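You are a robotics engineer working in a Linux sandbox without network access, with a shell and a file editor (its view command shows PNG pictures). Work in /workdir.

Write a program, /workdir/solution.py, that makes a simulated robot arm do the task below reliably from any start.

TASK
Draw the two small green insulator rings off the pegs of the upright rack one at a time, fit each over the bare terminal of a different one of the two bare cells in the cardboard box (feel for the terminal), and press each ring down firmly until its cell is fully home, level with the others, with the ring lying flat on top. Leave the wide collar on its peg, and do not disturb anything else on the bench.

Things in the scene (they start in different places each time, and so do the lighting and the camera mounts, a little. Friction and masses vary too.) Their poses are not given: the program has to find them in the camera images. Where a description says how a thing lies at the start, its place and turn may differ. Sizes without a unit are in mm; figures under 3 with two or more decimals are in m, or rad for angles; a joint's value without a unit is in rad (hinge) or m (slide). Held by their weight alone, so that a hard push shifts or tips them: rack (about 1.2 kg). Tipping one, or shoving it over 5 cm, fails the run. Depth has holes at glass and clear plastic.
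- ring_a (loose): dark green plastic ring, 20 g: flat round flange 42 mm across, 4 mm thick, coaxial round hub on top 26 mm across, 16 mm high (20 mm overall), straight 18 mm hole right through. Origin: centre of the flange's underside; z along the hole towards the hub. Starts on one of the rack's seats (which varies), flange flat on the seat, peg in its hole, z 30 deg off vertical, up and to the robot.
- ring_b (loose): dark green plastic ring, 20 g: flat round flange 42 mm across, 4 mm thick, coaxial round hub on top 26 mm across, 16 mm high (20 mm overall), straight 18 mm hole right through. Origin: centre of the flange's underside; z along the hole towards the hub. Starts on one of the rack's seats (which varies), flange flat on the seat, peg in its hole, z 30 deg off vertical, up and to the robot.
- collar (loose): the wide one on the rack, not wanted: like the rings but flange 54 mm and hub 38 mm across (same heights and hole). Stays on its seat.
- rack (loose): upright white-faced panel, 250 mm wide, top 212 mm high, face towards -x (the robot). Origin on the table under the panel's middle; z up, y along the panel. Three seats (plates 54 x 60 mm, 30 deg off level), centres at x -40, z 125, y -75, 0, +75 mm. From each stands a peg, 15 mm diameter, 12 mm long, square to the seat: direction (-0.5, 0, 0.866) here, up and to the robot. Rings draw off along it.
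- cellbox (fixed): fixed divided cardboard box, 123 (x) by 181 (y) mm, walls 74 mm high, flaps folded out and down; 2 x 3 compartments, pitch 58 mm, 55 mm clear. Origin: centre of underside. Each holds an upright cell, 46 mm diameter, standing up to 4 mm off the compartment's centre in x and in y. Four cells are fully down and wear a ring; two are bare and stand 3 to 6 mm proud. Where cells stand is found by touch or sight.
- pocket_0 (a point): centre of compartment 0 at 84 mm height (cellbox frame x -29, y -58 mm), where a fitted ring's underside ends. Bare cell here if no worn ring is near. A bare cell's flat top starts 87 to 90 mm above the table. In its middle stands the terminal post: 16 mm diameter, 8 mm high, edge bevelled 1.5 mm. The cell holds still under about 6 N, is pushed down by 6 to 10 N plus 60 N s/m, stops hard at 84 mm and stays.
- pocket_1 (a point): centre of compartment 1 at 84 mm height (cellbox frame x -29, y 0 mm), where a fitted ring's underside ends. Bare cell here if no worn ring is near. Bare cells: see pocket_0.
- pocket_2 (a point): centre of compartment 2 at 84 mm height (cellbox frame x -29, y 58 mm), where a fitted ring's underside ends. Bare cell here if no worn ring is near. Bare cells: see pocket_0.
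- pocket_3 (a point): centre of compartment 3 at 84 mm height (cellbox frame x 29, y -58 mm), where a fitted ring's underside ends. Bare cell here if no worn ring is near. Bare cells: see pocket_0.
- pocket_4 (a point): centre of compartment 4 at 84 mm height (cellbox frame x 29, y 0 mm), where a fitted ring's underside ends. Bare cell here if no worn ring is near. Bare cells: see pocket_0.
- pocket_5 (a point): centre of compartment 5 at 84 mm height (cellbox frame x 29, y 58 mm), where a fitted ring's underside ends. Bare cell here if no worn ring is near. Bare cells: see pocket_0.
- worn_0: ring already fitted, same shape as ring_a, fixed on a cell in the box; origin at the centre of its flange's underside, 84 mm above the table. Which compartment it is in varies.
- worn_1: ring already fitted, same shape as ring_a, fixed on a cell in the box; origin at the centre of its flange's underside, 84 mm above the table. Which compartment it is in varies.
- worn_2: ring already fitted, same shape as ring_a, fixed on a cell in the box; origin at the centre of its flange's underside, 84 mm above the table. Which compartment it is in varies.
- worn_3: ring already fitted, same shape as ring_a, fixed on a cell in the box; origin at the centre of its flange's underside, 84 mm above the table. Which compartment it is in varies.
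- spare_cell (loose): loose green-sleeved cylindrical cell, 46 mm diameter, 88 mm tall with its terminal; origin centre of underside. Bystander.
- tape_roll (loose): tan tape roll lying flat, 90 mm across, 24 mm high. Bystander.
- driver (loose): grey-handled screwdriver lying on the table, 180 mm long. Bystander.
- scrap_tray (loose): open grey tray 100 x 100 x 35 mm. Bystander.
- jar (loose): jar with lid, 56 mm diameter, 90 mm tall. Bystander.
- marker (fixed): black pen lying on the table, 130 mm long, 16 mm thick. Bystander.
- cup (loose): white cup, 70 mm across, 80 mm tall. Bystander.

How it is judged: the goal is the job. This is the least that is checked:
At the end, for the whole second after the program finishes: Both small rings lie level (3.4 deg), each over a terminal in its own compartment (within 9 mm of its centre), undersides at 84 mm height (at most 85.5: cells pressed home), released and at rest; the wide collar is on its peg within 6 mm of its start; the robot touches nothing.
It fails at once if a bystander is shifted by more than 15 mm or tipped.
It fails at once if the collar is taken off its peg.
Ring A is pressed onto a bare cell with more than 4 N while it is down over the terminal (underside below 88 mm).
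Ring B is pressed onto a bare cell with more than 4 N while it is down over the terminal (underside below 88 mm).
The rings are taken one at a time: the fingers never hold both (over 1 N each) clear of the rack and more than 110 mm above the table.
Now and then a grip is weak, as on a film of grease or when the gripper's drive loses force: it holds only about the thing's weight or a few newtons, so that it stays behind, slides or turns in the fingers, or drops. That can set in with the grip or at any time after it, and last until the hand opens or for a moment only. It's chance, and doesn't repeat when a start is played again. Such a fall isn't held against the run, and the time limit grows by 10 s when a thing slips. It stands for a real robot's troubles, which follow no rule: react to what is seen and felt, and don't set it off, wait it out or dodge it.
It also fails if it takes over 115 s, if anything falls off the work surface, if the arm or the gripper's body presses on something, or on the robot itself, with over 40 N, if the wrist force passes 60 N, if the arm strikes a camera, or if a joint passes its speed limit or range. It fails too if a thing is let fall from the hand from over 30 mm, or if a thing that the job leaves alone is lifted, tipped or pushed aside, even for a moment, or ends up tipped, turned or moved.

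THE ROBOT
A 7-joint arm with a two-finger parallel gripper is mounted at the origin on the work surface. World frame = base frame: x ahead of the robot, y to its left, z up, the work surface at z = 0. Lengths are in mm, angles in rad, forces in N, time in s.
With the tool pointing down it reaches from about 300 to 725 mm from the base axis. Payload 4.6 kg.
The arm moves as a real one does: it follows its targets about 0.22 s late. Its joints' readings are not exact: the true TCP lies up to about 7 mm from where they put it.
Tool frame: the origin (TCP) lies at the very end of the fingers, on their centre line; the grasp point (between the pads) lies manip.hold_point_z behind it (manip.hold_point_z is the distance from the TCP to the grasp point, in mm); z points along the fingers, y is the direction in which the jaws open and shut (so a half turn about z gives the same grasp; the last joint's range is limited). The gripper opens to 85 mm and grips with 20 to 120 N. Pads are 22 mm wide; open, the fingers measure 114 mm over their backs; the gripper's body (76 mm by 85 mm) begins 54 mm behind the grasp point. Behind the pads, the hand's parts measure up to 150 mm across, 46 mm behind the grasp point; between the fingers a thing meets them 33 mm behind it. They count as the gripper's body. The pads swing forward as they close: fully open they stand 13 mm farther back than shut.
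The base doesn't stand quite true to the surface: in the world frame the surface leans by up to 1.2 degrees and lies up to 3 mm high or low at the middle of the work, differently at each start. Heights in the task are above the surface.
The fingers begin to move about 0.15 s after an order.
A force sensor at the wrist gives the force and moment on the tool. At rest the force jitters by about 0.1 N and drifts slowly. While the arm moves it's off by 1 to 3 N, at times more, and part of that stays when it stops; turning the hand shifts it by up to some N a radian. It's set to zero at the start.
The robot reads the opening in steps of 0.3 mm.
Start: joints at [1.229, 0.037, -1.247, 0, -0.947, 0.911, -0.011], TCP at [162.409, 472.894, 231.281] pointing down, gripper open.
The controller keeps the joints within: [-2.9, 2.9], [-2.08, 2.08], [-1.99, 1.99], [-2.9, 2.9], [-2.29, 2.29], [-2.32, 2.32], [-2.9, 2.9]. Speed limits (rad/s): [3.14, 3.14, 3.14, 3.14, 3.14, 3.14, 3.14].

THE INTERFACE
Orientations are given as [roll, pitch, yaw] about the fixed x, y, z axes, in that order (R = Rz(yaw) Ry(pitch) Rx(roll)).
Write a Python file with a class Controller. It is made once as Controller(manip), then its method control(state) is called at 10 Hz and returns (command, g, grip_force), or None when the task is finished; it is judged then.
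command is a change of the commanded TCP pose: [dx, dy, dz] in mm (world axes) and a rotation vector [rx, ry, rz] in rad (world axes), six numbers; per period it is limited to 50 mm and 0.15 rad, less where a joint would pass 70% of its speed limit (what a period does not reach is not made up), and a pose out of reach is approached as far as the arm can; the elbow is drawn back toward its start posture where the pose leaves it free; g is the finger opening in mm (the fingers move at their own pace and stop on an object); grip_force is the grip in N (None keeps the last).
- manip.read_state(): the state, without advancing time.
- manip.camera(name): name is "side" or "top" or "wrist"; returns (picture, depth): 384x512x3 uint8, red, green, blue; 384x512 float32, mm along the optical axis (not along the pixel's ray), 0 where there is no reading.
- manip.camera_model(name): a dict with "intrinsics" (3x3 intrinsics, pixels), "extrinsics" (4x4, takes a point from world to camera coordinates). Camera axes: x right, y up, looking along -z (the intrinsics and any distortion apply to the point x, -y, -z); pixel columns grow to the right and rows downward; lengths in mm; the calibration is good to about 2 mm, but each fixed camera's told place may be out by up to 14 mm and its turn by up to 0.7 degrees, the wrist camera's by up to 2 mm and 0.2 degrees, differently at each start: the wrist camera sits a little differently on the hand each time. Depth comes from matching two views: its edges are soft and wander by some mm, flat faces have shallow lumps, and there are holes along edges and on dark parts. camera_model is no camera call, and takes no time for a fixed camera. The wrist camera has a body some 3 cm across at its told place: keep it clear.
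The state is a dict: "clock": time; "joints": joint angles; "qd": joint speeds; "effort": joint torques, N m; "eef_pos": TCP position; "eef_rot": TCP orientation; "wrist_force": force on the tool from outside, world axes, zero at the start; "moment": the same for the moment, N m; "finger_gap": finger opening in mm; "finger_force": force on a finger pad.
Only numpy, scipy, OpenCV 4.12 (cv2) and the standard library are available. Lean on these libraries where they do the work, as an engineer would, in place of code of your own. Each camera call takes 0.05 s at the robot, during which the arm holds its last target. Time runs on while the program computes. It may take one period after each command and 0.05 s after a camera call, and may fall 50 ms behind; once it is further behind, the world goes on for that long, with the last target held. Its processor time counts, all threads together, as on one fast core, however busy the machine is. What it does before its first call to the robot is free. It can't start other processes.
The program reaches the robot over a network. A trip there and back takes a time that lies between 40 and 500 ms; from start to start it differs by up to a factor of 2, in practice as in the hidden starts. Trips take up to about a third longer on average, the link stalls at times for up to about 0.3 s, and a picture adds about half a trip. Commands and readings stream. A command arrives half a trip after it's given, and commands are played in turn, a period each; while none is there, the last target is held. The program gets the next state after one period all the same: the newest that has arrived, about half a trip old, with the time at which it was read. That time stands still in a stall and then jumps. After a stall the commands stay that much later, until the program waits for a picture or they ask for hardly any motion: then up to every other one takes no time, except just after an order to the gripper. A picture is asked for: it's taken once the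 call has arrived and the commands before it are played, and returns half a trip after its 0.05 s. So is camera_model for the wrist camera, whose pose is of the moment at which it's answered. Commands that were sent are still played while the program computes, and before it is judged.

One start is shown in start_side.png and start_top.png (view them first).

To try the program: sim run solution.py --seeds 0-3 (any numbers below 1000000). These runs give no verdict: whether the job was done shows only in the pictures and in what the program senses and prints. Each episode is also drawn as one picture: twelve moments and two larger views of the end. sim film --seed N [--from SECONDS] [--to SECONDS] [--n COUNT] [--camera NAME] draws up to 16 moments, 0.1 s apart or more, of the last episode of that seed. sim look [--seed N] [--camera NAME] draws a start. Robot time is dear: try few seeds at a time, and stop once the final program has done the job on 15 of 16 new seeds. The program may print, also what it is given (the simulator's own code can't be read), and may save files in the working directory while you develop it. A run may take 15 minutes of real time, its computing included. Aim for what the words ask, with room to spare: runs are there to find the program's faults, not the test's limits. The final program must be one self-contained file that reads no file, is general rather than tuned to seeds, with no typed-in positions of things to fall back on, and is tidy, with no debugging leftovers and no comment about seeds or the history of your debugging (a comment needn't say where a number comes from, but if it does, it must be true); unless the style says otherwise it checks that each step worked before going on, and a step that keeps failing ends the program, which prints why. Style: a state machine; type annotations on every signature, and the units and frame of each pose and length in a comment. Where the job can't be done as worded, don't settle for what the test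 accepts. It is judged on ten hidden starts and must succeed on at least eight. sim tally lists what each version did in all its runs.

View /workdir/start_side.png

View /workdir/start_top.png

```bash
cd /workdir; ls -la; sim --help; sim run --help; sim film --help; sim look --help; nproc; python3 -c "import numpy, scipy, cv2; print(numpy.__version__, scipy.__version__, cv2.__version__)"; python3 -c "import matplotlib"
```

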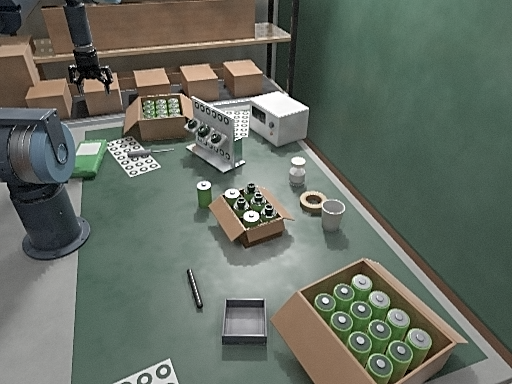

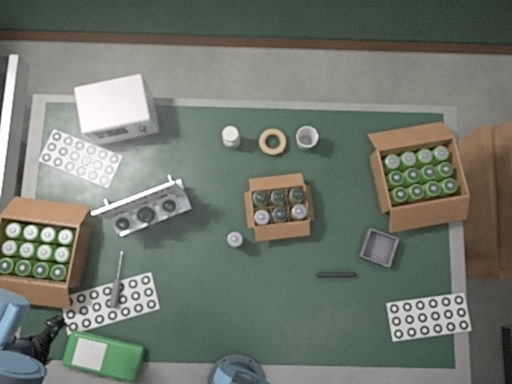

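```text
total 608
drwxr-xr-x  3 agent agent   4096 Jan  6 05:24 .
drwxr-xr-x 23 root  root    4096 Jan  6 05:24 ..
drwxr-xr-x  2 agent agent   4096 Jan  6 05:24 pics
-rw-r--r--  1 agent agent 322661 Jan  1  1970 start_side.png
-rw-r--r--  1 agent agent 285709 Jan  1  1970 start_top.png
usage: sim [-h] {run,look,film,tally} ...

positional arguments:
  {run,look,film,tally}

options:
  -h, --help            show this help message and exit
usage: sim run [-h] [--seeds SEEDS] [--film] program

positional arguments:
  program

options:
  -h, --help     show this help message and exit
  --seeds SEEDS
  --film
usage: sim film [-h] [--seed SEED] [--from START] [--to STOP] [--n N]
                [--camera CAMERA]

options:
  -h, --help       show this help message and exit
  --seed SEED
  --from START
  --to STOP
  --n N
  --camera CAMERA
usage: sim look [-h] [--seed SEED] [--camera CAMERA]

options:
  -h, --help       show this help message and exit
  --seed SEED
  --camera CAMERA
4
2.3.5 1.16.1 4.12.0
Traceback (most recent call last):
  File "<string>", line 1, in <module>
    import matplotlib
ModuleNotFoundError: No module named 'matplotlib'
```

```bash
cd /workdir; for s in 1 2 3 4 5 6; do sim look --seed $s --camera top; done; sim look --seed 1 --camera wrist; ls pics; sim tally
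```

```text
picture: /workdir/pics/look_1.png
picture: /workdir/pics/look_2.png
picture: /workdir/pics/look_3.png
picture: /workdir/pics/look_4.png
picture: /workdir/pics/look_5.png
picture: /workdir/pics/look_6.png
picture: /workdir/pics/look_7.png
look_1.png
look_2.png
look_3.png
look_4.png
look_5.png
look_6.png
look_7.png
no runs yet
```

```bash
cd /workdir; python3 -c "
import cv2,numpy as np
ims=[cv2.imread(f'pics/look_{i}.png') for i in range(1,8)]
print([i.shape for i in ims])
ims=[cv2.resize(i,(512,384)) for i in ims]
ims+= [ims[0]*0]*2
cv2.imwrite('m.png',np.vstack([np.hstack(ims[i*3:i*3+3]) for i in range(3)]))"
```

View /workdir/m.png

```text
[(384, 512, 3), (384, 512, 3), (384, 512, 3), (384, 512, 3), (384, 512, 3), (384, 512, 3), (384, 512, 3)]
```

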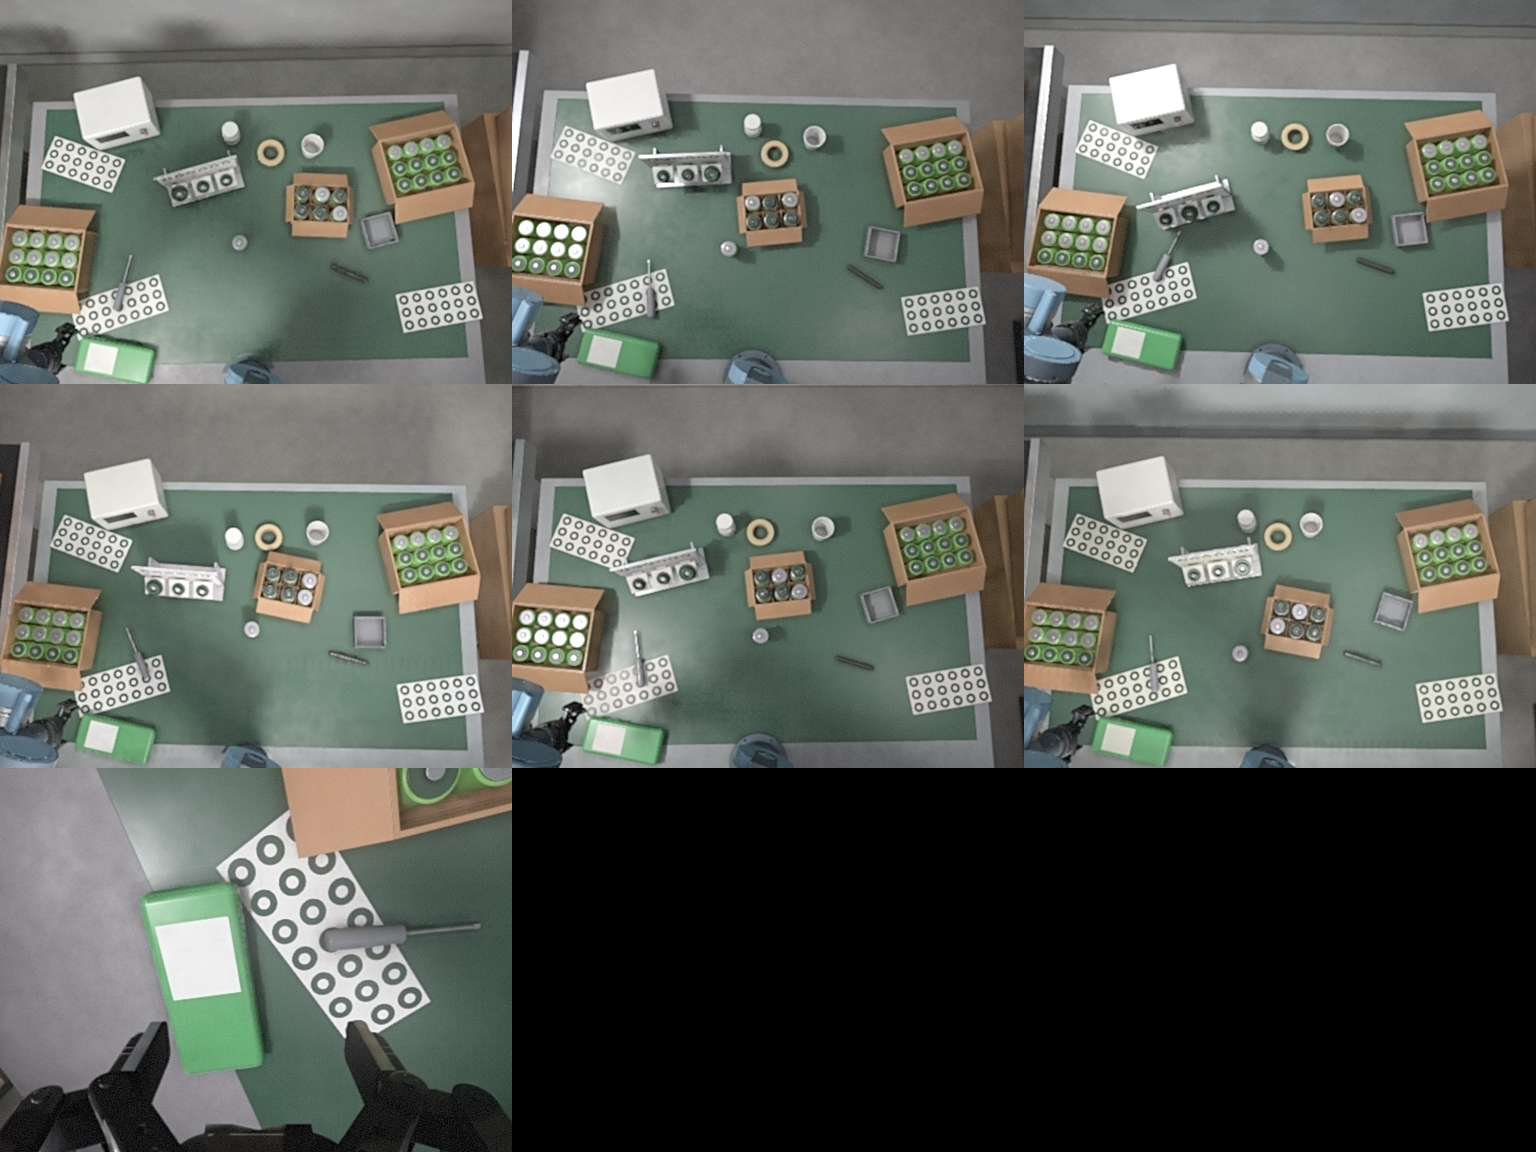

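```bash
mkdir -p /workdir/dev /workdir/data; cd /workdir; cat > dev/probe0.py <<'E'
import numpy as np, pickle, time, os
class Controller:
    def __init__(s, manip):
        s.m=manip; s.n=0
        print([a for a in dir(manip) if not a.startswith('_')], manip.hold_point_z, os.getcwd())
    def control(s, st):
        s.n+=1
        if s.n==1:
            print(st)
            d={'st':st}
            for c in ('top','side','wrist'):
                d[c]=(s.m.camera(c), s.m.camera_model(c)); print(c, d[c][1], s.m.read_state()['clock'])
            pickle.dump(d,open(f'/workdir/data/p0_{int(time.time()*1000)}.pk','wb'))
            return [0]*6,85,20
        return None
E
sim run dev/probe0.py --seeds 0-5; ls data
```

```text
seed 0: ran (3.13 s)
  peaks (forces smoothed over 0.04 s; joint_speed as a share of its limit): {'wrist_N': 0.03, 'joint_speed': 0.0}
  printed:
    ['Unreachable', 'camera', 'camera_model', 'hold_point_z', 'read_state'] 18.700000000000003 /workdir
    {'clock': 0.0, 'joints': array([ 1.22869554e+00,  3.71120865e-02, -1.24720124e+00,  6.12710452e-05,
           -9.47183382e-01,  9.10679650e-01, -1.12892953e-02]), 'qd': array([-0.00145501, -0.0014396 , -0.00093289, -0.00010961,  0.00038659,
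            0.00204146,  0.00025186]), 'effort': array([-1.72722936e-01, -5.66082440e+01,  4.83157016e+01, -3.03444757e+00,
            5.13885545e+00,  9.02133779e-02,  2.39019706e-02]), 'eef_pos': array([162.32239217, 472.72825962, 231.05667671]), 'eef_rot': array([-3.14152731e+00,  5.83010307e-04,  1.23996829e+00]), 'wrist_force': array([0., 0., 0.]), 'moment': array([-0.00301075, -0.00194746, -0.00452864]), 'finger_force': 0.0, 'finger_gap': 85.43999999999998}
    top {'intrinsics': array([[424.72217931,   0.        , 265.067279  ],
           [  0.        , 424.72217931, 193.8884154 ],
           [  0.        ,   0.        ,   1.        ]]), 'extrinsics': array([[-1.30061682e-02, -9.99861404e-01, -1.03929267e-02,
            -6.15312904e+01],
           [ 9.88054301e-01, -1.44473627e-02,  1.53427419e-01,
            -5.97994652e+02],
           [-1.53556305e-01, -8.27327315e-03,  9.88105265e-01,
            -1.33100924e+03],
           [ 0.00000000e+00,  0.00000000e+00,  0.00000000e+00,
             1.00000000e+00]])} 0.3167
    side {'intrinsics': array([[368.45643019,   0.        , 251.39205439],
           [  0.        , 368.45643019, 191.17694516],
           [  0.        ,   0.        ,   1.        ]]), 'extrinsics': array([[ 9.43689998e-01, -3.30811896e-01, -3.56041868e-03,
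            -5.72855160e+02],
           [ 1.92142379e-01,  5.39290249e-01,  8.19906905e-01,
            -1.54262966e+02],
           [-2.69314859e-01, -7.74422053e-01,  5.72485799e-01,
            -1.09008147e+03],
           [ 0.00000000e+00,  0.00000000e+00,  0.00000000e+00,
             1.00000000e+00]])} 0.7583
    wrist {'intrinsics': array([[308.98135717,   0.        , 255.24955109],
           [  0.        , 308.98135717, 189.40227201],
           [  0.        ,   0.        ,   1.        ]]), 'extrinsics': array([[ 9.45501013e-01, -3.25618009e-01,  8.63550358e-04,
             3.01294195e+00],
           [ 3.07739238e-01,  8.92713207e-01, -3.29180332e-01,
            -4.29585558e+02],
           [ 1.06416142e-01,  3.11506086e-01,  9.44266680e-01,
            -5.44770923e+02],
           [ 0.00000000e+00,  0.00000000e+00,  0.00000000e+00,
             1.00000000e+00]])} 1.475
seed 1: ran (2.57 s)
  peaks (forces smoothed over 0.04 s; joint_speed as a share of its limit): {'wrist_N': 0.04, 'joint_speed': 0.0}
  printed:
    ['Unreachable', 'camera', 'camera_model', 'hold_point_z', 'read_state'] 18.700000000000003 /workdir
    {'clock': 0.0, 'joints': array([ 1.22870754e+00,  3.71259203e-02, -1.24703590e+00,  5.63788094e-05,
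           -9.47185967e-01,  9.10699923e-01, -1.13029126e-02]), 'qd': array([-0.00107671, -0.00079438,  0.00216128,  0.00085536,  0.00089384,
            0.00060194,  0.00034603]), 'effort': array([-8.71299395e-01, -5.54627007e+01,  5.25994817e+01, -2.52257273e+00,
            7.08609577e+00,  4.19183988e-02,  2.35195860e-02]), 'eef_pos': array([162.3346038 , 472.77363935, 231.13045393]), 'eef_rot': array([-3.14153345e+00,  4.54420977e-04,  1.23999252e+00]), 'wrist_force': array([0., 0., 0.]), 'moment': array([ 0.00446891, -0.01022465,  0.00302507]), 'finger_force': 0.0, 'finger_gap': 85.43999999999998}
    top {'intrinsics': array([[424.72217931,   0.        , 265.067279  ],
           [  0.        , 424.72217931, 193.8884154 ],
           [  0.        ,   0.        ,   1.        ]]), 'extrinsics': array([[-1.98095420e-02, -9.99768497e-01, -8.39845103e-03,
            -3.08641702e+01],
           [ 9.89146499e-01, -2.08209137e-02,  1.45449969e-01,
            -5.85006633e+02],
           [-1.45591161e-01, -5.42600115e-03,  9.89329961e-01,
            -1.35132975e+03],
           [ 0.00000000e+00,  0.00000000e+00,  0.00000000e+00,
             1.00000000e+00]])} 0.225
    side {'intrinsics': array([[368.45643019,   0.        , 251.39205439],
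           [  0.        , 368.45643019, 191.17694516],
           [  0.        ,   0.        ,   1.        ]]), 'extrinsics': array([[ 9.34749306e-01, -3.53036673e-01, -4.01103795e-02,
            -5.66538735e+02],
           [ 2.41914194e-01,  5.49681345e-01,  7.99579853e-01,
            -1.80970693e+02],
           [-2.60233084e-01, -7.57109983e-01,  5.99218838e-01,
            -1.09261936e+03],
           [ 0.00000000e+00,  0.00000000e+00,  0.00000000e+00,
             1.00000000e+00]])} 0.525
    wrist {'intrinsics': array([[308.98135717,   0.        , 255.24955109],
           [  0.        , 308.98135717, 189.40227201],
           [  0.        ,   0.        ,   1.        ]]), 'extrinsics': array([[ 9.45502773e-01, -3.25612893e-01,  8.66475036e-04,
             3.01235044e+00],
           [ 3.07783026e-01,  8.92854217e-01, -3.28756682e-01,
            -4.29862663e+02],
           [ 1.06273779e-01,  3.11107041e-01,  9.44414259e-01,
            -5.44806921e+02],
           [ 0.00000000e+00,  0.00000000e+00,  0.00000000e+00,
             1.00000000e+00]])} 1.0
seed 2: ran (2.71 s)
  peaks (forces smoothed over 0.04 s; joint_speed as a share of its limit): {'wrist_N': 0.05, 'joint_speed': 0.0}
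  printed:
    ['Unreachable', 'camera', 'camera_model', 'hold_point_z', 'read_state'] 18.700000000000003 /workdir
    {'clock': 0.0, 'joints': array([ 1.22871014e+00,  3.71892311e-02, -1.24720639e+00,  6.04625673e-05,
           -9.47187645e-01,  9.10702369e-01, -1.12984048e-02]), 'qd': array([ 7.06563308e-04,  4.83669644e-04,  7.26541795e-05, -1.11757719e-03,
            1.31541655e-03,  3.60984700e-05,  5.38064493e-05]), 'effort': array([-5.05439351e-03, -5.16688057e+01,  4.83056822e+01, -2.44745526e+00,
            5.11529080e+00,  1.07731793e-01, -4.15903808e-03]), 'eef_pos': array([162.31014178, 472.71448631, 231.01514708]), 'eef_rot': array([-3.14152685e+00,  6.92281092e-04,  1.23999177e+00]), 'wrist_force': array([0., 0., 0.]), 'moment': array([ 0.00112548,  0.00587169, -0.00319794]), 'finger_force': 0.0, 'finger_gap': 85.43999999999998}
    top {'intrinsics': array([[424.72217931,   0.        , 265.067279  ],
           [  0.        , 424.72217931, 193.8884154 ],
           [  0.        ,   0.        ,   1.        ]]), 'extrinsics': array([[ 1.31065564e-02, -9.99881567e-01,  8.06660951e-03,
            -7.50741067e+01],
           [ 9.86149871e-01,  1.42596646e-02,  1.65242528e-01,
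            -6.01748077e+02],
           [-1.65337985e-01,  5.78912543e-03,  9.86219974e-01,
            -1.35004810e+03],
           [ 0.00000000e+00,  0.00000000e+00,  0.00000000e+00,
             1.00000000e+00]])} 0.25
    side {'intrinsics': array([[368.45643019,   0.        , 251.39205439],
           [  0.        , 368.45643019, 191.17694516],
           [  0.        ,   0.        ,   1.        ]]), 'extrinsics': array([[ 9.36752836e-01, -3.49784452e-01,  1.20400230e-02,
            -5.89652456e+02],
           [ 1.98488180e-01,  5.59273063e-01,  8.04870228e-01,
            -1.61631051e+02],
           [-2.88264752e-01, -7.51574666e-01,  5.93328707e-01,
            -1.08415121e+03],
           [ 0.00000000e+00,  0.00000000e+00,  0.00000000e+00,
             1.00000000e+00]])} 0.5833
    wrist {'intrinsics': array([[308.98135717,   0.        , 255.24955109],
           [  0.        , 308.98135717, 189.40227201],
           [  0.        ,   0.        ,   1.        ]]), 'extrinsics': array([[ 9.45500708e-01, -3.25618901e-01,  8.61935022e-04,
             3.01692858e+00],
           [ 3.07720227e-01,  8.92656450e-01, -3.29351976e-01,
            -4.29532621e+02],
           [ 1.06473817e-01,  3.11667762e-01,  9.44206827e-01,
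            -5.44755122e+02],
           [ 0.00000000e+00,  0.00000000e+00,  0.00000000e+00,
             1.00000000e+00]])} 1.1167
seed 3: ran (3.15 s)
  peaks (forces smoothed over 0.04 s; joint_speed as a share of its limit): {'wrist_N': 0.03, 'joint_speed': 0.0}
  printed:
    ['Unreachable', 'camera', 'camera_model', 'hold_point_z', 'read_state'] 18.700000000000003 /workdir
    {'clock': 0.0, 'joints': array([ 1.22869679e+00,  3.71874240e-02, -1.24721294e+00,  5.62420961e-05,
           -9.47171529e-01,  9.10693816e-01, -1.12960484e-02]), 'qd': array([ 3.21047824e-05,  7.46821491e-04,  6.74432281e-05, -7.01506646e-04,
            1.98615671e-04, -4.32370168e-04, -1.70250543e-04]), 'effort': array([ 9.28067269e-01, -5.15135991e+01,  4.83034503e+01, -2.31056716e+00,
            5.13029651e+00,  1.15179935e-01,  2.88885885e-02]), 'eef_pos': array([162.32109787, 472.71949669, 231.01463719]), 'eef_rot': array([-3.14153113e+00,  6.72407348e-04,  1.23997486e+00]), 'wrist_force': array([0., 0., 0.]), 'moment': array([-0.00297425, -0.00413475, -0.00632275]), 'finger_force': 0.0, 'finger_gap': 85.43999999999998}
    top {'intrinsics': array([[424.72217931,   0.        , 265.067279  ],
           [  0.        , 424.72217931, 193.8884154 ],
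           [  0.        ,   0.        ,   1.        ]]), 'extrinsics': array([[ 2.36027493e-02, -9.99702800e-01, -6.10096141e-03,
            -6.31037171e+01],
           [ 9.88173151e-01,  2.24047669e-02,  1.51696571e-01,
            -5.70522910e+02],
           [-1.51514796e-01, -9.60926238e-03,  9.88408280e-01,
            -1.35503626e+03],
           [ 0.00000000e+00,  0.00000000e+00,  0.00000000e+00,
             1.00000000e+00]])} 0.3167
    side {'intrinsics': array([[368.45643019,   0.        , 251.39205439],
           [  0.        , 368.45643019, 191.17694516],
           [  0.        ,   0.        ,   1.        ]]), 'extrinsics': array([[ 9.36770975e-01, -3.48618878e-01,  3.04141274e-02,
            -5.67253799e+02],
           [ 1.79130943e-01,  5.52367181e-01,  8.14126896e-01,
            -1.45317235e+02],
           [-3.00619771e-01, -7.57202335e-01,  5.79889970e-01,
            -1.05313419e+03],
           [ 0.00000000e+00,  0.00000000e+00,  0.00000000e+00,
             1.00000000e+00]])} 0.7667
    wrist {'intrinsics': array([[308.98135717,   0.        , 255.24955109],
           [  0.        , 308.98135717, 189.40227201],
           [  0.        ,   0.        ,   1.        ]]), 'extrinsics': array([[ 9.45498126e-01, -3.25626389e-01,  8.65288385e-04,
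             3.01250359e+00],
           [ 3.07728311e-01,  8.92653564e-01, -3.29352245e-01,
            -4.29534358e+02],
           [ 1.06473379e-01,  3.11668204e-01,  9.44206731e-01,
            -5.44754009e+02],
           [ 0.00000000e+00,  0.00000000e+00,  0.00000000e+00,
             1.00000000e+00]])} 1.4833
seed 4: ran (3.31 s)
  peaks (forces smoothed over 0.04 s; joint_speed as a share of its limit): {'wrist_N': 0.05, 'joint_speed': 0.0}
  printed:
    ['Unreachable', 'camera', 'camera_model', 'hold_point_z', 'read_state'] 18.700000000000003 /workdir
    {'clock': 0.0, 'joints': array([ 1.22870705e+00,  3.71842794e-02, -1.24720766e+00,  6.60564816e-05,
           -9.47185288e-01,  9.10696249e-01, -1.13107273e-02]), 'qd': array([-3.07932826e-04, -3.16519189e-04, -9.38264337e-04,  1.59438693e-04,
            6.26704764e-04, -3.15209335e-04, -2.03690989e-05]), 'effort': array([-5.93876340e-01, -5.03096369e+01,  4.82080362e+01, -2.50183775e+00,
            5.26877127e+00,  6.42397414e-02, -1.04922908e-02]), 'eef_pos': array([162.31022657, 472.71788804, 231.01721966]), 'eef_rot': array([-3.14152161e+00,  6.80060153e-04,  1.24000259e+00]), 'wrist_force': array([0., 0., 0.]), 'moment': array([ 0.01174398, -0.00843501,  0.01261169]), 'finger_force': 0.0, 'finger_gap': 85.43999999999998}
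    top {'intrinsics': array([[424.72217931,   0.        , 265.067279  ],
           [  0.        , 424.72217931, 193.8884154 ],
           [  0.        ,   0.        ,   1.        ]]), 'extrinsics': array([[ 6.45285672e-03, -9.99935684e-01, -9.32673588e-03,
            -5.03273127e+01],
           [ 9.88446630e-01,  4.96573572e-03,  1.51487954e-01,
            -5.88199922e+02],
           [-1.51431897e-01, -1.01965107e-02,  9.88415101e-01,
            -1.35079742e+03],
           [ 0.00000000e+00,  0.00000000e+00,  0.00000000e+00,
             1.00000000e+00]])} 0.35
    side {'intrinsics': array([[368.45643019,   0.        , 251.39205439],
           [  0.        , 368.45643019, 191.17694516],
           [  0.        ,   0.        ,   1.        ]]), 'extrinsics': array([[ 9.56924645e-01, -2.89955508e-01, -1.48669675e-02,
            -5.53102428e+02],
           [ 1.85195018e-01,  5.70150360e-01,  8.00394510e-01,
            -1.47276830e+02],
           [-2.23602390e-01, -7.68670521e-01,  5.99289247e-01,
            -1.14394135e+03],
           [ 0.00000000e+00,  0.00000000e+00,  0.00000000e+00,
             1.00000000e+00]])} 0.8333
    wrist {'intrinsics': array([[308.98135717,   0.        , 255.24955109],
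           [  0.        , 308.98135717, 189.40227201],
           [  0.        ,   0.        ,   1.        ]]), 'extrinsics': array([[ 9.45502179e-01, -3.25614631e-01,  8.60791898e-04,
             3.01501241e+00],
           [ 3.07715476e-01,  8.92656900e-01, -3.29355196e-01,
            -4.29530872e+02],
           [ 1.06474479e-01,  3.11670934e-01,  9.44205705e-01,
            -5.44757119e+02],
           [ 0.00000000e+00,  0.00000000e+00,  0.00000000e+00,
             1.00000000e+00]])} 1.6167
seed 5: ran (3.18 s)
  peaks (forces smoothed over 0.04 s; joint_speed as a share of its limit): {'wrist_N': 0.07, 'joint_speed': 0.0}
  printed:
    ['Unreachable', 'camera', 'camera_model', 'hold_point_z', 'read_state'] 18.700000000000003 /workdir
    {'clock': 0.0, 'joints': array([ 1.22870567e+00,  3.71824986e-02, -1.24721012e+00,  5.01110366e-05,
           -9.47177096e-01,  9.10684389e-01, -1.13128199e-02]), 'qd': array([-0.00065663, -0.00118589,  0.00024377, -0.00038665,  0.00108194,
           -0.00104318, -0.0010385 ]), 'effort': array([-2.14386348e-01, -5.18090208e+01,  4.83402302e+01, -2.52575174e+00,
            5.08411618e+00,  1.05730080e-01,  3.45118283e-02]), 'eef_pos': array([162.32032942, 472.72206396, 231.01790878]), 'eef_rot': array([-3.14153713e+00,  6.60866815e-04,  1.23999878e+00]), 'wrist_force': array([0., 0., 0.]), 'moment': array([-0.0009925 ,  0.00265661,  0.00425857]), 'finger_force': 0.0, 'finger_gap': 85.43999999999998}
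    top {'intrinsics': array([[424.72217931,   0.        , 265.067279  ],
           [  0.        , 424.72217931, 193.8884154 ],
           [  0.        ,   0.        ,   1.        ]]), 'extrinsics': array([[-2.14632535e-02, -9.99765290e-01, -2.94835835e-03,
            -5.47335651e+01],
           [ 9.88205155e-01, -2.16621412e-02,  1.51595924e-01,
            -5.82847340e+02],
           [-1.51624211e-01,  3.40158825e-04,  9.88438153e-01,
            -1.33483736e+03],
           [ 0.00000000e+00,  0.00000000e+00,  0.00000000e+00,
             1.00000000e+00]])} 0.325
    side {'intrinsics': array([[368.45643019,   0.        , 251.39205439],
           [  0.        , 368.45643019, 191.17694516],
           [  0.        ,   0.        ,   1.        ]]), 'extrinsics': array([[ 9.34235837e-01, -3.55545256e-01, -2.81242180e-02,
            -5.53158316e+02],
           [ 2.22090917e-01,  5.18239594e-01,  8.25895483e-01,
            -1.98195668e+02],
           [-2.79068138e-01, -7.77827291e-01,  5.63121372e-01,
            -1.09539498e+03],
           [ 0.00000000e+00,  0.00000000e+00,  0.00000000e+00,
             1.00000000e+00]])} 0.7833
    wrist {'intrinsics': array([[308.98135717,   0.        , 255.24955109],
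           [  0.        , 308.98135717, 189.40227201],
           [  0.        ,   0.        ,   1.        ]]), 'extrinsics': array([[ 9.45501258e-01, -3.25617306e-01,  8.61321100e-04,
             3.01652168e+00],
           [ 3.07718577e-01,  8.92657174e-01, -3.29351555e-01,
            -4.29533301e+02],
           [ 1.06473702e-01,  3.11667354e-01,  9.44206975e-01,
            -5.44753946e+02],
           [ 0.00000000e+00,  0.00000000e+00,  0.00000000e+00,
             1.00000000e+00]])} 1.5083
seed 0 drawn, picture: /workdir/pics/film_6_0.png
seed 1 drawn, picture: /workdir/pics/film_6_1.png
seed 2 drawn, picture: /workdir/pics/film_6_2.png
seed 3 drawn, picture: /workdir/pics/film_6_3.png
seed 4 drawn, picture: /workdir/pics/film_6_4.png
seed 5 drawn, picture: /workdir/pics/film_6_5.png
6 run
p0_1799213226026.pk
p0_1799213226097.pk
p0_1799213226288.pk
p0_1799213226902.pk
p0_1799213230601.pk
p0_1799213230796.pk
```

```bash
cd /workdir; cat > dev/u.py <<'E'
import numpy as np, cv2, pickle, glob
from scipy.spatial.transform import Rotation as Rot
np.set_printoptions(precision=3,suppress=True,linewidth=160)
def cloud(dep,m):
    K=m['intrinsics'];T=np.linalg.inv(m['extrinsics'])
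    v,u=np.mgrid[:384,:512]
    P=np.stack([(u-K[0,2])/K[0,0]*dep,-(v-K[1,2])/K[1,1]*dep,-dep],-1)
    return P@T[:3,:3].T+T[:3,3]
def col(z,lo,hi,ok=None):
    c=cv2.applyColorMap(np.clip((z-lo)/(hi-lo)*255,0,255).astype('u1'),cv2.COLORMAP_TURBO)
    if ok is not None:c[~ok]=0
    return c
E
cd dev; python3 -c "
from u import *
rows=[]
for f in sorted(glob.glob('../data/p0*')):
    d=pickle.load(open(f,'rb'))
    st=d['st'];T=np.eye(4);T[:3,:3]=Rot.from_euler('xyz',st['eef_rot']).as_matrix();T[:3,3]=st['eef_pos']
    print(np.linalg.inv(T)@np.linalg.inv(d['wrist'][1]['extrinsics']), d['top'][1].keys())
    r=[]
    for c in ('top','side','wrist'):
        (im,dep),m=d[c];P=cloud(dep,m); r.append(col(P[...,2],-20,230,dep>0))
    rows.append(np.hstack(r))
    print(np.linalg.inv(d['top'][1]['extrinsics'])[:3,3],np.linalg.inv(d['side'][1]['extrinsics'])[:3,3])
cv2.imwrite('../m.png',np.vstack(rows[:3]))
"
```

View /workdir/m.png

```text
[[  -0.001    0.945    0.328   85.148]
 [   1.       0.001   -0.001   -2.818]
 [  -0.001    0.328   -0.945 -142.109]
 [   0.       0.       0.       1.   ]] dict_keys(['intrinsics', 'extrinsics'])
[ 381.304  -50.37  1421.741] [ 289.015 -927.766  776.695]
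[[  -0.001    0.944    0.329   85.085]
 [   1.       0.001   -0.001   -2.814]
 [  -0.001    0.329   -0.944 -141.935]
 [   0.       0.       0.       1.   ]] dict_keys(['intrinsics', 'extrinsics'])
[ 371.184  -58.669 1431.484] [ 271.918 -930.676  780.449]
[[  -0.001    0.944    0.329   85.081]
 [   1.       0.001   -0.001   -2.816]
 [  -0.001    0.329   -0.944 -141.932]
 [   0.       0.       0.       1.   ]] dict_keys(['intrinsics', 'extrinsics'])
[ 359.957  -63.323 1425.49 ] [ 240.825 -914.923  746.261]
[[  -0.001    0.944    0.329   85.071]
 [   1.       0.001   -0.001   -2.82 ]
 [  -0.001    0.329   -0.944 -141.988]
 [   0.       0.       0.       1.   ]] dict_keys(['intrinsics', 'extrinsics'])
[ 385.666  -81.174 1406.287] [ 276.663 -950.498  748.498]
[[  -0.001    0.944    0.329   85.079]
 [   1.       0.001   -0.001   -2.819]
 [  -0.001    0.329   -0.944 -141.929]
 [   0.       0.       0.       1.   ]] dict_keys(['intrinsics', 'extrinsics'])
[ 372.404  -66.892 1407.6  ] [ 255.108 -945.988  764.972]
[[  -0.001    0.944    0.329   85.084]
 [   1.       0.001   -0.001   -2.813]
 [  -0.001    0.329   -0.944 -141.932]
 [   0.       0.       0.       1.   ]] dict_keys(['intrinsics', 'extrinsics'])
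[ 377.175  -61.177 1423.784] [ 300.764 -955.719  795.208]
```

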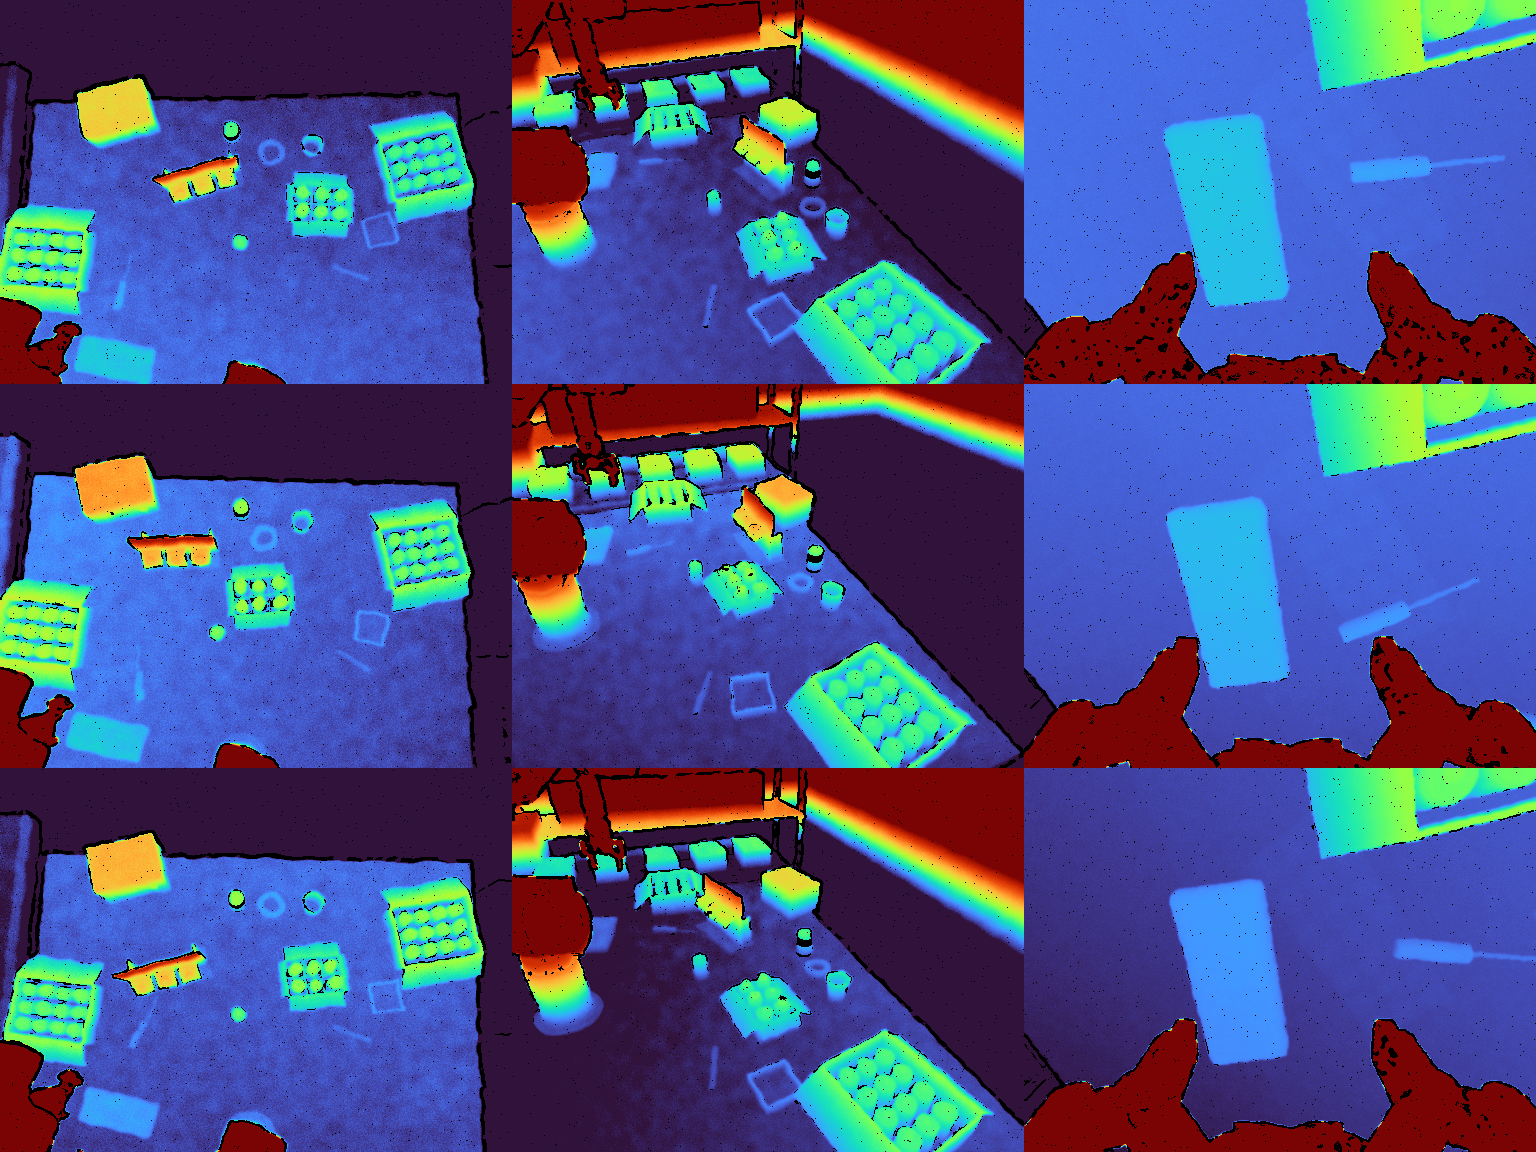

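```bash
cd /workdir/dev; cat > coarse.py <<'E'
from u import *
from scipy import ndimage
def fit_plane(P,tol=(25,12,6,4)):
    A=np.c_[P[:,:2],np.ones(len(P))]; c=np.array([0,0,np.median(P[:,2])])
    for t in tol:
        k=np.abs(A@c-P[:,2])<t
        c=np.linalg.lstsq(A[k],P[k,2],rcond=None)[0]
    return c
def hmap(dep,m,res=4):
    P=cloud(dep,m)[dep>0]
    k=(P[:,0]>150)&(P[:,0]<850)&(abs(P[:,1])<600)
    P=P[k]
    c=fit_plane(P[abs(P[:,2])<35][::5])
    h=P[:,2]-P[:,:2]@c[:2]-c[2]
    H=np.full((700//res,1200//res),-99,'f4')
    np.maximum.at(H,(((P[:,0]-150)/res).astype(int),((P[:,1]+600)/res).astype(int)),h)
    return H,c
if __name__=='__main__':
    r=[]
    for f in sorted(glob.glob('../data/p0*')):
        d=pickle.load(open(f,'rb'));(im,dep),m=d['top']
        H,c=hmap(dep,m);print(c)
        r.append(cv2.resize(col(H,-10,220,H>-99),None,fx=3,fy=3,interpolation=0))
    cv2.imwrite('../m.png',np.vstack([np.hstack(r[i:i+2]) for i in (0,2,4)]))
E
python3 coarse.py
```

View /workdir/m.png

```text
[-0.02   0.009 11.743]
[0.008 0.016 5.954]
[ 0.017 -0.002 -2.871]
[-0.003  0.014 13.724]
[-0.001  0.018 -4.377]
[-0.016 -0.002  5.242]
```

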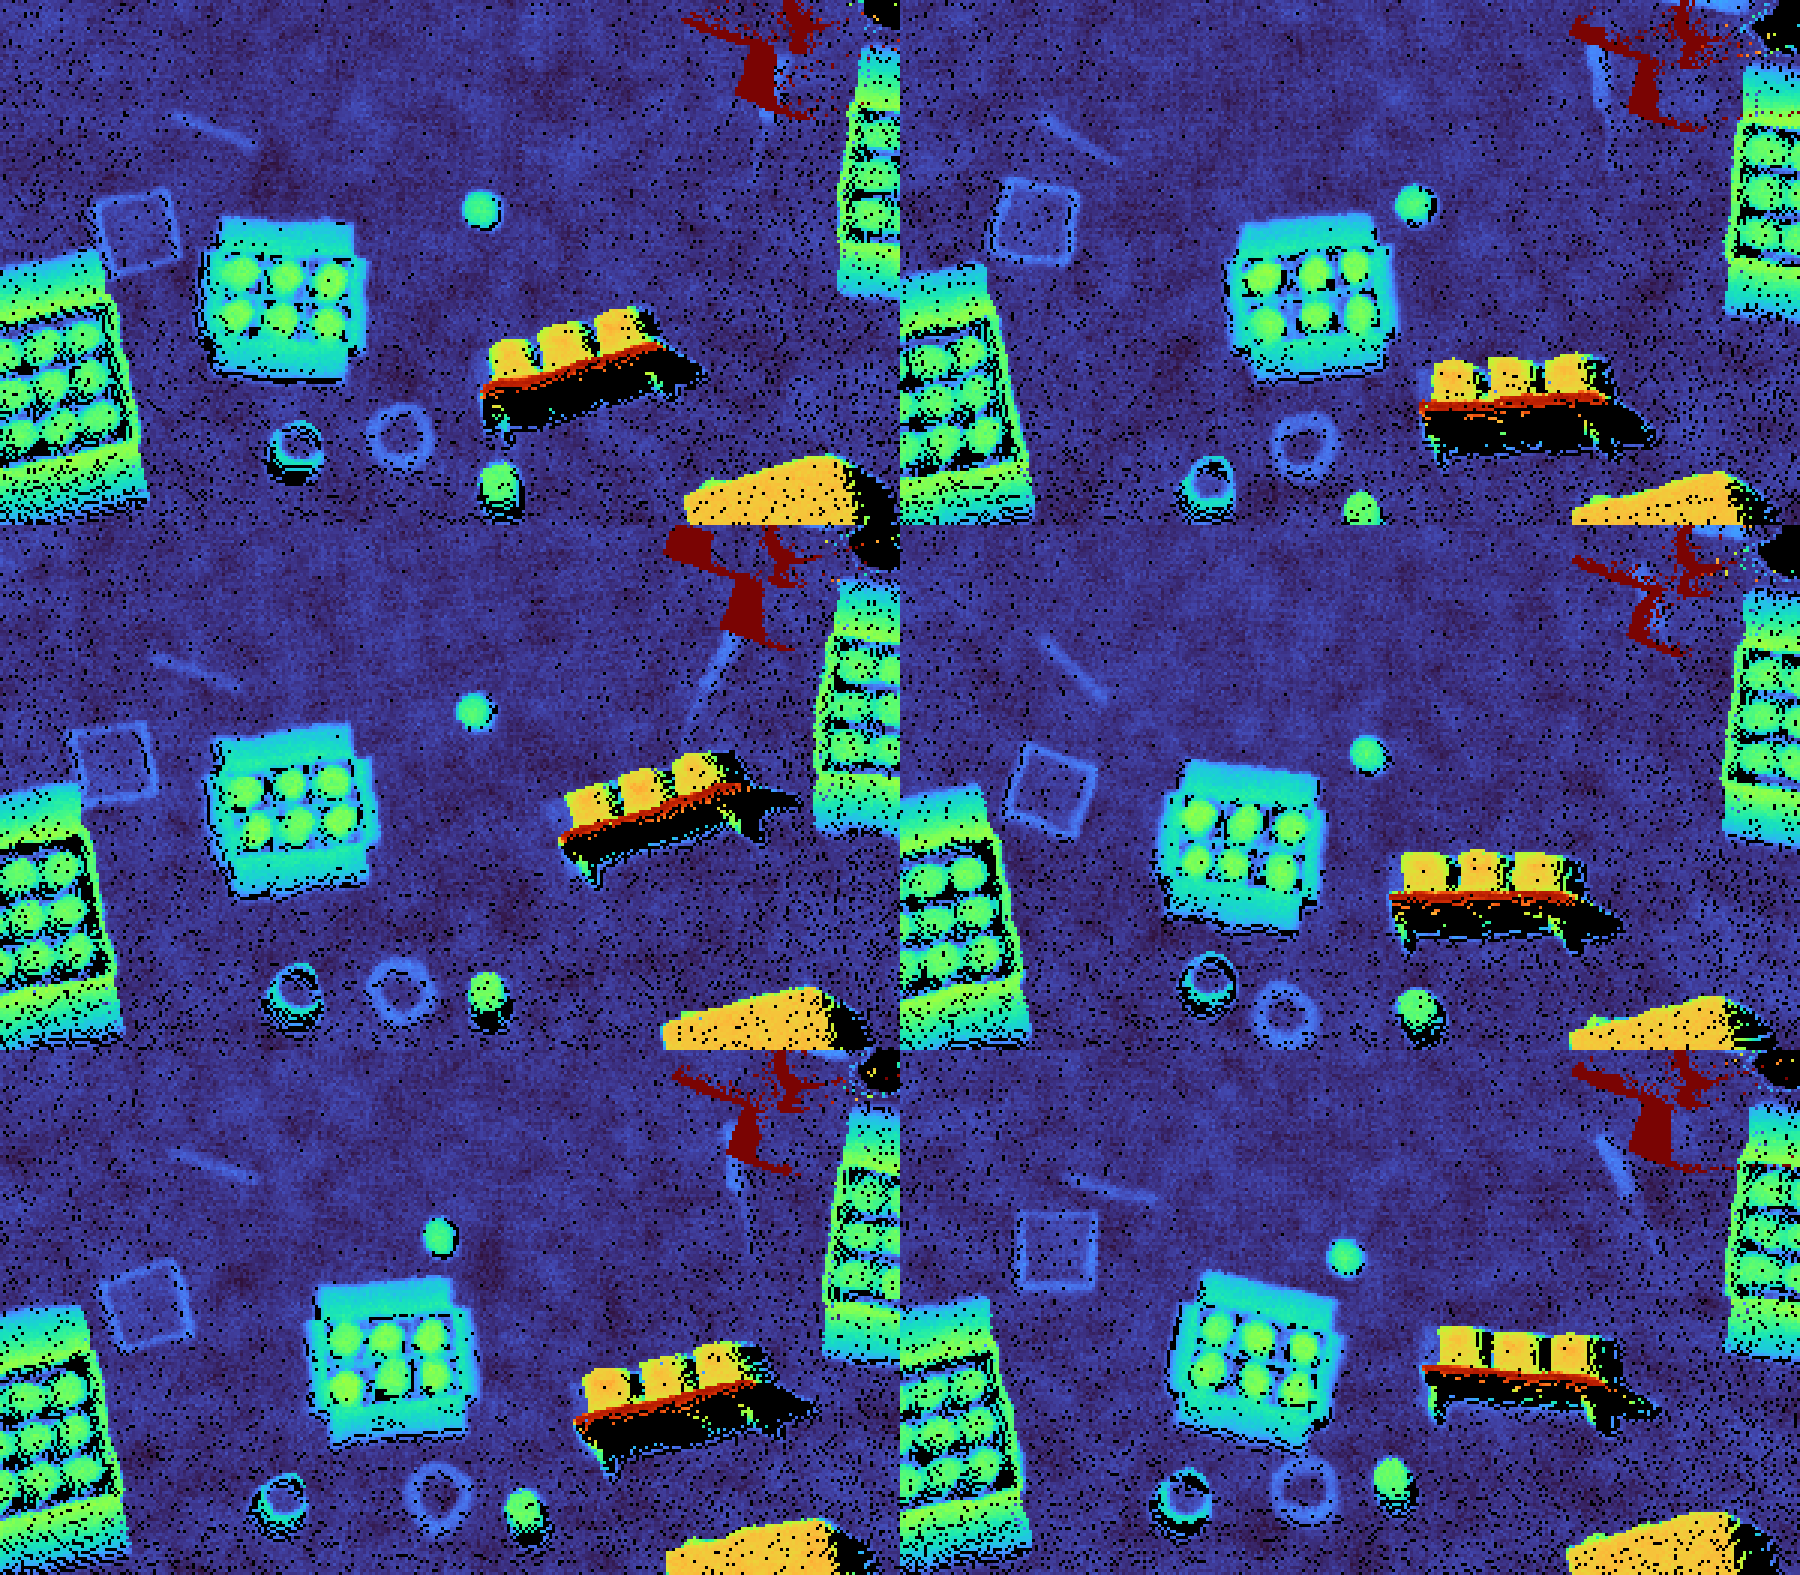

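```bash
cd /workdir/dev; cat >> coarse.py <<'E'
E
cat > probe1.py <<'E'
import numpy as np, cv2, pickle, time
from scipy.spatial.transform import Rotation as Rot
np.set_printoptions(precision=2,suppress=True,linewidth=160)
def cloud(dep,m):
    K=m['intrinsics'];T=np.linalg.inv(m['extrinsics'])
    v,u=np.mgrid[:384,:512]
    P=np.stack([(u-K[0,2])/K[0,0]*dep,-(v-K[1,2])/K[1,1]*dep,-dep],-1)
    return P@T[:3,:3].T+T[:3,3]
def fit_plane(P,tol=(25,12,6,4)):
    A=np.c_[P[:,:2],np.ones(len(P))]; c=np.array([0,0,np.median(P[:,2])])
    for t in tol:
        k=np.abs(A@c-P[:,2])<t
        c=np.linalg.lstsq(A[k],P[k,2],rcond=None)[0]
    return c
def hmap(dep,m,res=5):
    P=cloud(dep,m)[dep>0]
    P=P[(P[:,0]>100)&(P[:,0]<900)&(abs(P[:,1])<700)]
    c=fit_plane(P[abs(P[:,2])<35][::5])
    h=P[:,2]-P[:,:2]@c[:2]-c[2]
    H=np.full((800//res,1400//res),-99,'f4')
    np.maximum.at(H,(((P[:,0]-100)/res).astype(int),((P[:,1]+700)/res).astype(int)),h)
    return H,c
def boxm(x,y):
    x,y=abs(x),abs(y)
    h=np.zeros_like(x)
    h[(x<105)&(y<88)]=58
    h[(x<60)&(y<110)]=50
    h[(x<61)&(y<90)]=65
    h[np.hypot(x-29,np.minimum(y,abs(y-58)))<22]=92
    return h,(x<125)&(y<130)
def rackm(x,y):
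    h=np.zeros_like(x);y=abs(y)
    h[(x>-66)&(x<0)&(np.minimum(y,abs(y-75))<30)]=135
    h[(abs(x)<6)&(y<125)]=205
    return h,(x>-90)&(x<30)&(y<145)
def match(H,model,yaws):
    V=(H>-99).astype('f4');Hc=np.clip(H,0,230)*V
    g=np.arange(-36,37)*5.;X,Y=np.meshgrid(g,g,indexing='ij');best=(1e18,)
    for a in yaws:
        c,s=np.cos(a),np.sin(a)
        T,W=model(c*X+s*Y,-s*X+c*Y);W=W.astype('f4');T=(T*W).astype('f4')
        f=lambda A,B:cv2.filter2D(A,-1,B,borderType=cv2.BORDER_CONSTANT)
        E=(f(Hc*Hc,W)-2*f(Hc,T)+f(V,T*T)+ 1500*(W.sum()-f(V,W)))/W.sum()
        i=np.unravel_index(E.argmin(),E.shape)
        if E[i]<best[0]:best=(E[i],102.5+5*i[0],-697.5+5*i[1],a)
    return np.array(best)
def down(yaw,tilt=0): return Rot.from_euler('z',yaw)*Rot.from_euler('y',-tilt)*Rot.from_euler('x',np.pi)
class Controller:
    def __init__(s, manip):
        s.m=manip; s.gen=s.run(); s.g=85; s.f=40; s.log=[]; s.shots={}
    def control(s, st):
        s.st=st
        c=next(s.gen,None)
        if c is None:
            pickle.dump((s.shots,s.log),open(f'/workdir/data/p1_{int(s.rack[1])}_{int(s.rack[2])}.pk','wb'));return None
        s.log.append((st,s.p.copy(),s.R.as_rotvec()))
        return c,s.g,s.f
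    def step(s,p,R):
        c=np.r_[p-s.p,(R*s.R.inv()).as_rotvec()];s.p=p.copy();s.R=R
        yield c
    def move(s,p,R,v=250,w=0.9):
        p0,R0=s.p,s.R;rv=(R*R0.inv()).as_rotvec()
        n=int(np.ceil(max(np.linalg.norm(p-p0)/v,np.linalg.norm(rv)/w,.2)*15))
        for i in range(1,n+1):
            u=i/n;u=u*u*(3-2*u)
            yield from s.step(p0+u*(p-p0),Rot.from_rotvec(u*rv)*R0)
    def wait(s,n):
        for _ in range(n): yield np.zeros(6)
    def shot(s,name):
        yield from s.wait(6)
        im,dep=s.m.camera('wrist');m=s.m.camera_model('wrist');st=s.m.read_state()
        s.shots[name]=(im,dep,m,st);print(name,st['clock'],st['eef_pos']-s.p,st['joints'],st['wrist_force'])
    def run(s):
        s.p=s.st['eef_pos'].copy();s.R=Rot.from_euler('xyz',s.st['eef_rot'])
        im,dep=s.m.camera('top');H,c=hmap(dep,s.m.camera_model('top'))
        t=time.process_time()
        s.box=box=match(H,boxm,np.radians(np.arange(-90,90,5)));s.rack=rack=match(H,rackm,np.radians(np.arange(-60,61,4)))
        print(box,rack,time.process_time()-t)
        yield from s.move(s.p+[0,0,70],s.R)
        Rr=Rot.from_euler('z',rack[3]);n=Rr.apply([-.5,0,.866]);seat=lambda y:np.r_[rack[1:3],0]+Rr.apply([-40,y,125])
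        Rg=down(rack[3],np.pi/6)
        yield from s.move(seat(0)+n*130,Rg)
        yield from s.shot('rack130')
        yield from s.move(seat(0)+n*70,Rg)
        yield from s.shot('rack70')
        s.g=48
        yield from s.move(seat(-75)+n*60,Rg)
        yield from s.shot('seat60')
        yield from s.move(seat(-75)+n*130,Rg)
        s.g=85
        Rb=down(box[3])
        yield from s.move(np.r_[box[1:3],210]+Rb.apply([-30,0,0]),Rb)
        yield from s.shot('box210')
        s.g=26
        yield from s.move(np.r_[box[1:3],155]+Rb.apply([-29,0,0]),Rb)
        yield from s.shot('box155')
E
cd ..; sim run dev/probe1.py --seeds 0-3; ls data
```

```text
seed 0: ran (19.84 s, 0.56 s of it while the program computed)
  peaks (forces smoothed over 0.04 s; joint_speed as a share of its limit): {'wrist_N': 0.73, 'joint_speed': 0.35}
  printed:
    [ 263.47  577.5  -142.5    -0.17] [1465.74  102.5   617.5    -0.49] 0.45135838100000003
    rack130 5.675 [0.1  0.15 0.22] [ 1.77  1.2  -0.06 -0.49 -0.07  2.11  2.03] [ 3.29 -5.81  2.46]
    rack70 7.3833 [-0.08  0.14  0.14] [ 1.76  0.95 -0.45 -0.45 -0.39  1.66  2.1 ] [ 3.17 -5.88  2.5 ]
    seat60 9.2 [0.11 0.16 0.25] [ 1.84  0.68 -0.78 -0.42 -0.62  1.41  2.21] [ 3.08 -5.7   2.34]
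    box210 16.7 [0.07 0.17 0.23] [-0.26  0.24 -1.1  -0.   -0.84  0.97 -0.08] [ 3.64 -4.41  0.02]
    box155 18.4083 [0.13 0.07 0.26] [-0.26  0.24 -1.21 -0.   -0.83  0.87 -0.08] [ 3.8  -4.51  0.22]
seed 1: ran (18.48 s, 0.57 s of it while the program computed)
  peaks (forces smoothed over 0.04 s; joint_speed as a share of its limit): {'wrist_N': 0.74, 'joint_speed': 0.38}
  printed:
    [ 228.94  547.5  -222.5    -0.09] [1439.74  112.5   672.5    -0.21] 0.45123734200000004
    rack130 4.975 [0.15 0.13 0.19] [ 1.82  1.02 -0.26 -0.53 -0.34  1.71  1.83] [-4.98  0.41 -1.12]
    rack70 6.4583 [0.15 0.   0.27] [ 1.79  0.9  -0.51 -0.51 -0.45  1.48  1.87] [-5.41  0.7  -1.  ]
    seat60 8.0333 [ 0.14 -0.05  0.06] [ 1.85  0.61 -0.88 -0.48 -0.66  1.23  1.96] [-4.88  0.58 -1.1 ]
    box210 15.6167 [0.13 0.12 0.23] [-0.41  0.23 -1.1   0.   -0.85  0.96 -0.32] [-3.72  0.12 -0.01]
    box155 17.1 [0.07 0.07 0.2 ] [-0.41  0.24 -1.21  0.   -0.83  0.86 -0.32] [-3.82  0.21  0.22]
seed 2: ran (17.36 s, 0.54 s of it while the program computed)
  peaks (forces smoothed over 0.04 s; joint_speed as a share of its limit): {'wrist_N': 0.87, 'joint_speed': 0.37}
  printed:
    [304.94 547.5  -52.5    0.09] [1379.27  142.5   697.5     0.07] 0.44240733300000007
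    rack130 4.625 [-0.01  0.28  0.23] [ 1.83  0.71 -0.64 -0.54 -0.6   1.26  1.62] [-1.01 -0.75 -0.03]
    rack70 6.1583 [0.06 0.22 0.37] [ 1.79  0.68 -0.78 -0.53 -0.61  1.13  1.64] [-1.43 -0.57  0.16]
    seat60 7.8 [0.1  0.21 0.25] [ 1.81  0.42 -1.1  -0.52 -0.75  0.95  1.69] [-1.41 -0.57 -0.  ]
    box210 14.4333 [0.2  0.17 0.39] [-0.12  0.1  -1.23  0.   -0.92  0.89 -0.2 ] [-1.03 -0.57 -0.24]
    box155 15.9667 [0.13 0.09 0.27] [-0.12  0.1  -1.34  0.   -0.9   0.8  -0.2 ] [-0.9  -0.76  0.1 ]
seed 3: ran (19.18 s, 0.54 s of it while the program computed)
  peaks (forces smoothed over 0.04 s; joint_speed as a share of its limit): {'wrist_N': 0.84, 'joint_speed': 0.39}
  printed:
    [ 270.55  527.5  -207.5     0.09] [1414.36  137.5   687.5     0.  ] 0.43948798799999994
    rack130 4.975 [-0.12  0.22  0.17] [ 1.83  0.76 -0.58 -0.54 -0.57  1.33  1.68] [-0.02 -0.99  0.38]
    rack70 6.6917 [0.07 0.2  0.34] [ 1.79  0.72 -0.73 -0.52 -0.6   1.19  1.7 ] [-0.17 -0.88  0.32]
    seat60 8.5083 [0.09 0.18 0.24] [ 1.82  0.45 -1.06 -0.51 -0.75  1.    1.76] [ 0.02 -1.29  0.17]
    box210 16.0333 [0.24 0.12 0.45] [-0.41  0.16 -1.17  0.   -0.89  0.92 -0.5 ] [ 0.13 -0.84 -0.09]
    box155 17.75 [0.13 0.17 0.27] [-0.41  0.17 -1.28  0.   -0.87  0.82 -0.5 ] [ 0.31 -1.02 -0.02]
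seed 0 drawn, picture: /workdir/pics/film_10_0.png
seed 1 drawn, picture: /workdir/pics/film_10_1.png
seed 2 drawn, picture: /workdir/pics/film_10_2.png
seed 3 drawn, picture: /workdir/pics/film_10_3.png
4 run
p0_1799213226026.pk
p0_1799213226097.pk
p0_1799213226288.pk
p0_1799213226902.pk
p0_1799213230601.pk
p0_1799213230796.pk
p1_102_617.pk
p1_112_672.pk
p1_137_687.pk
p1_142_697.pk
```

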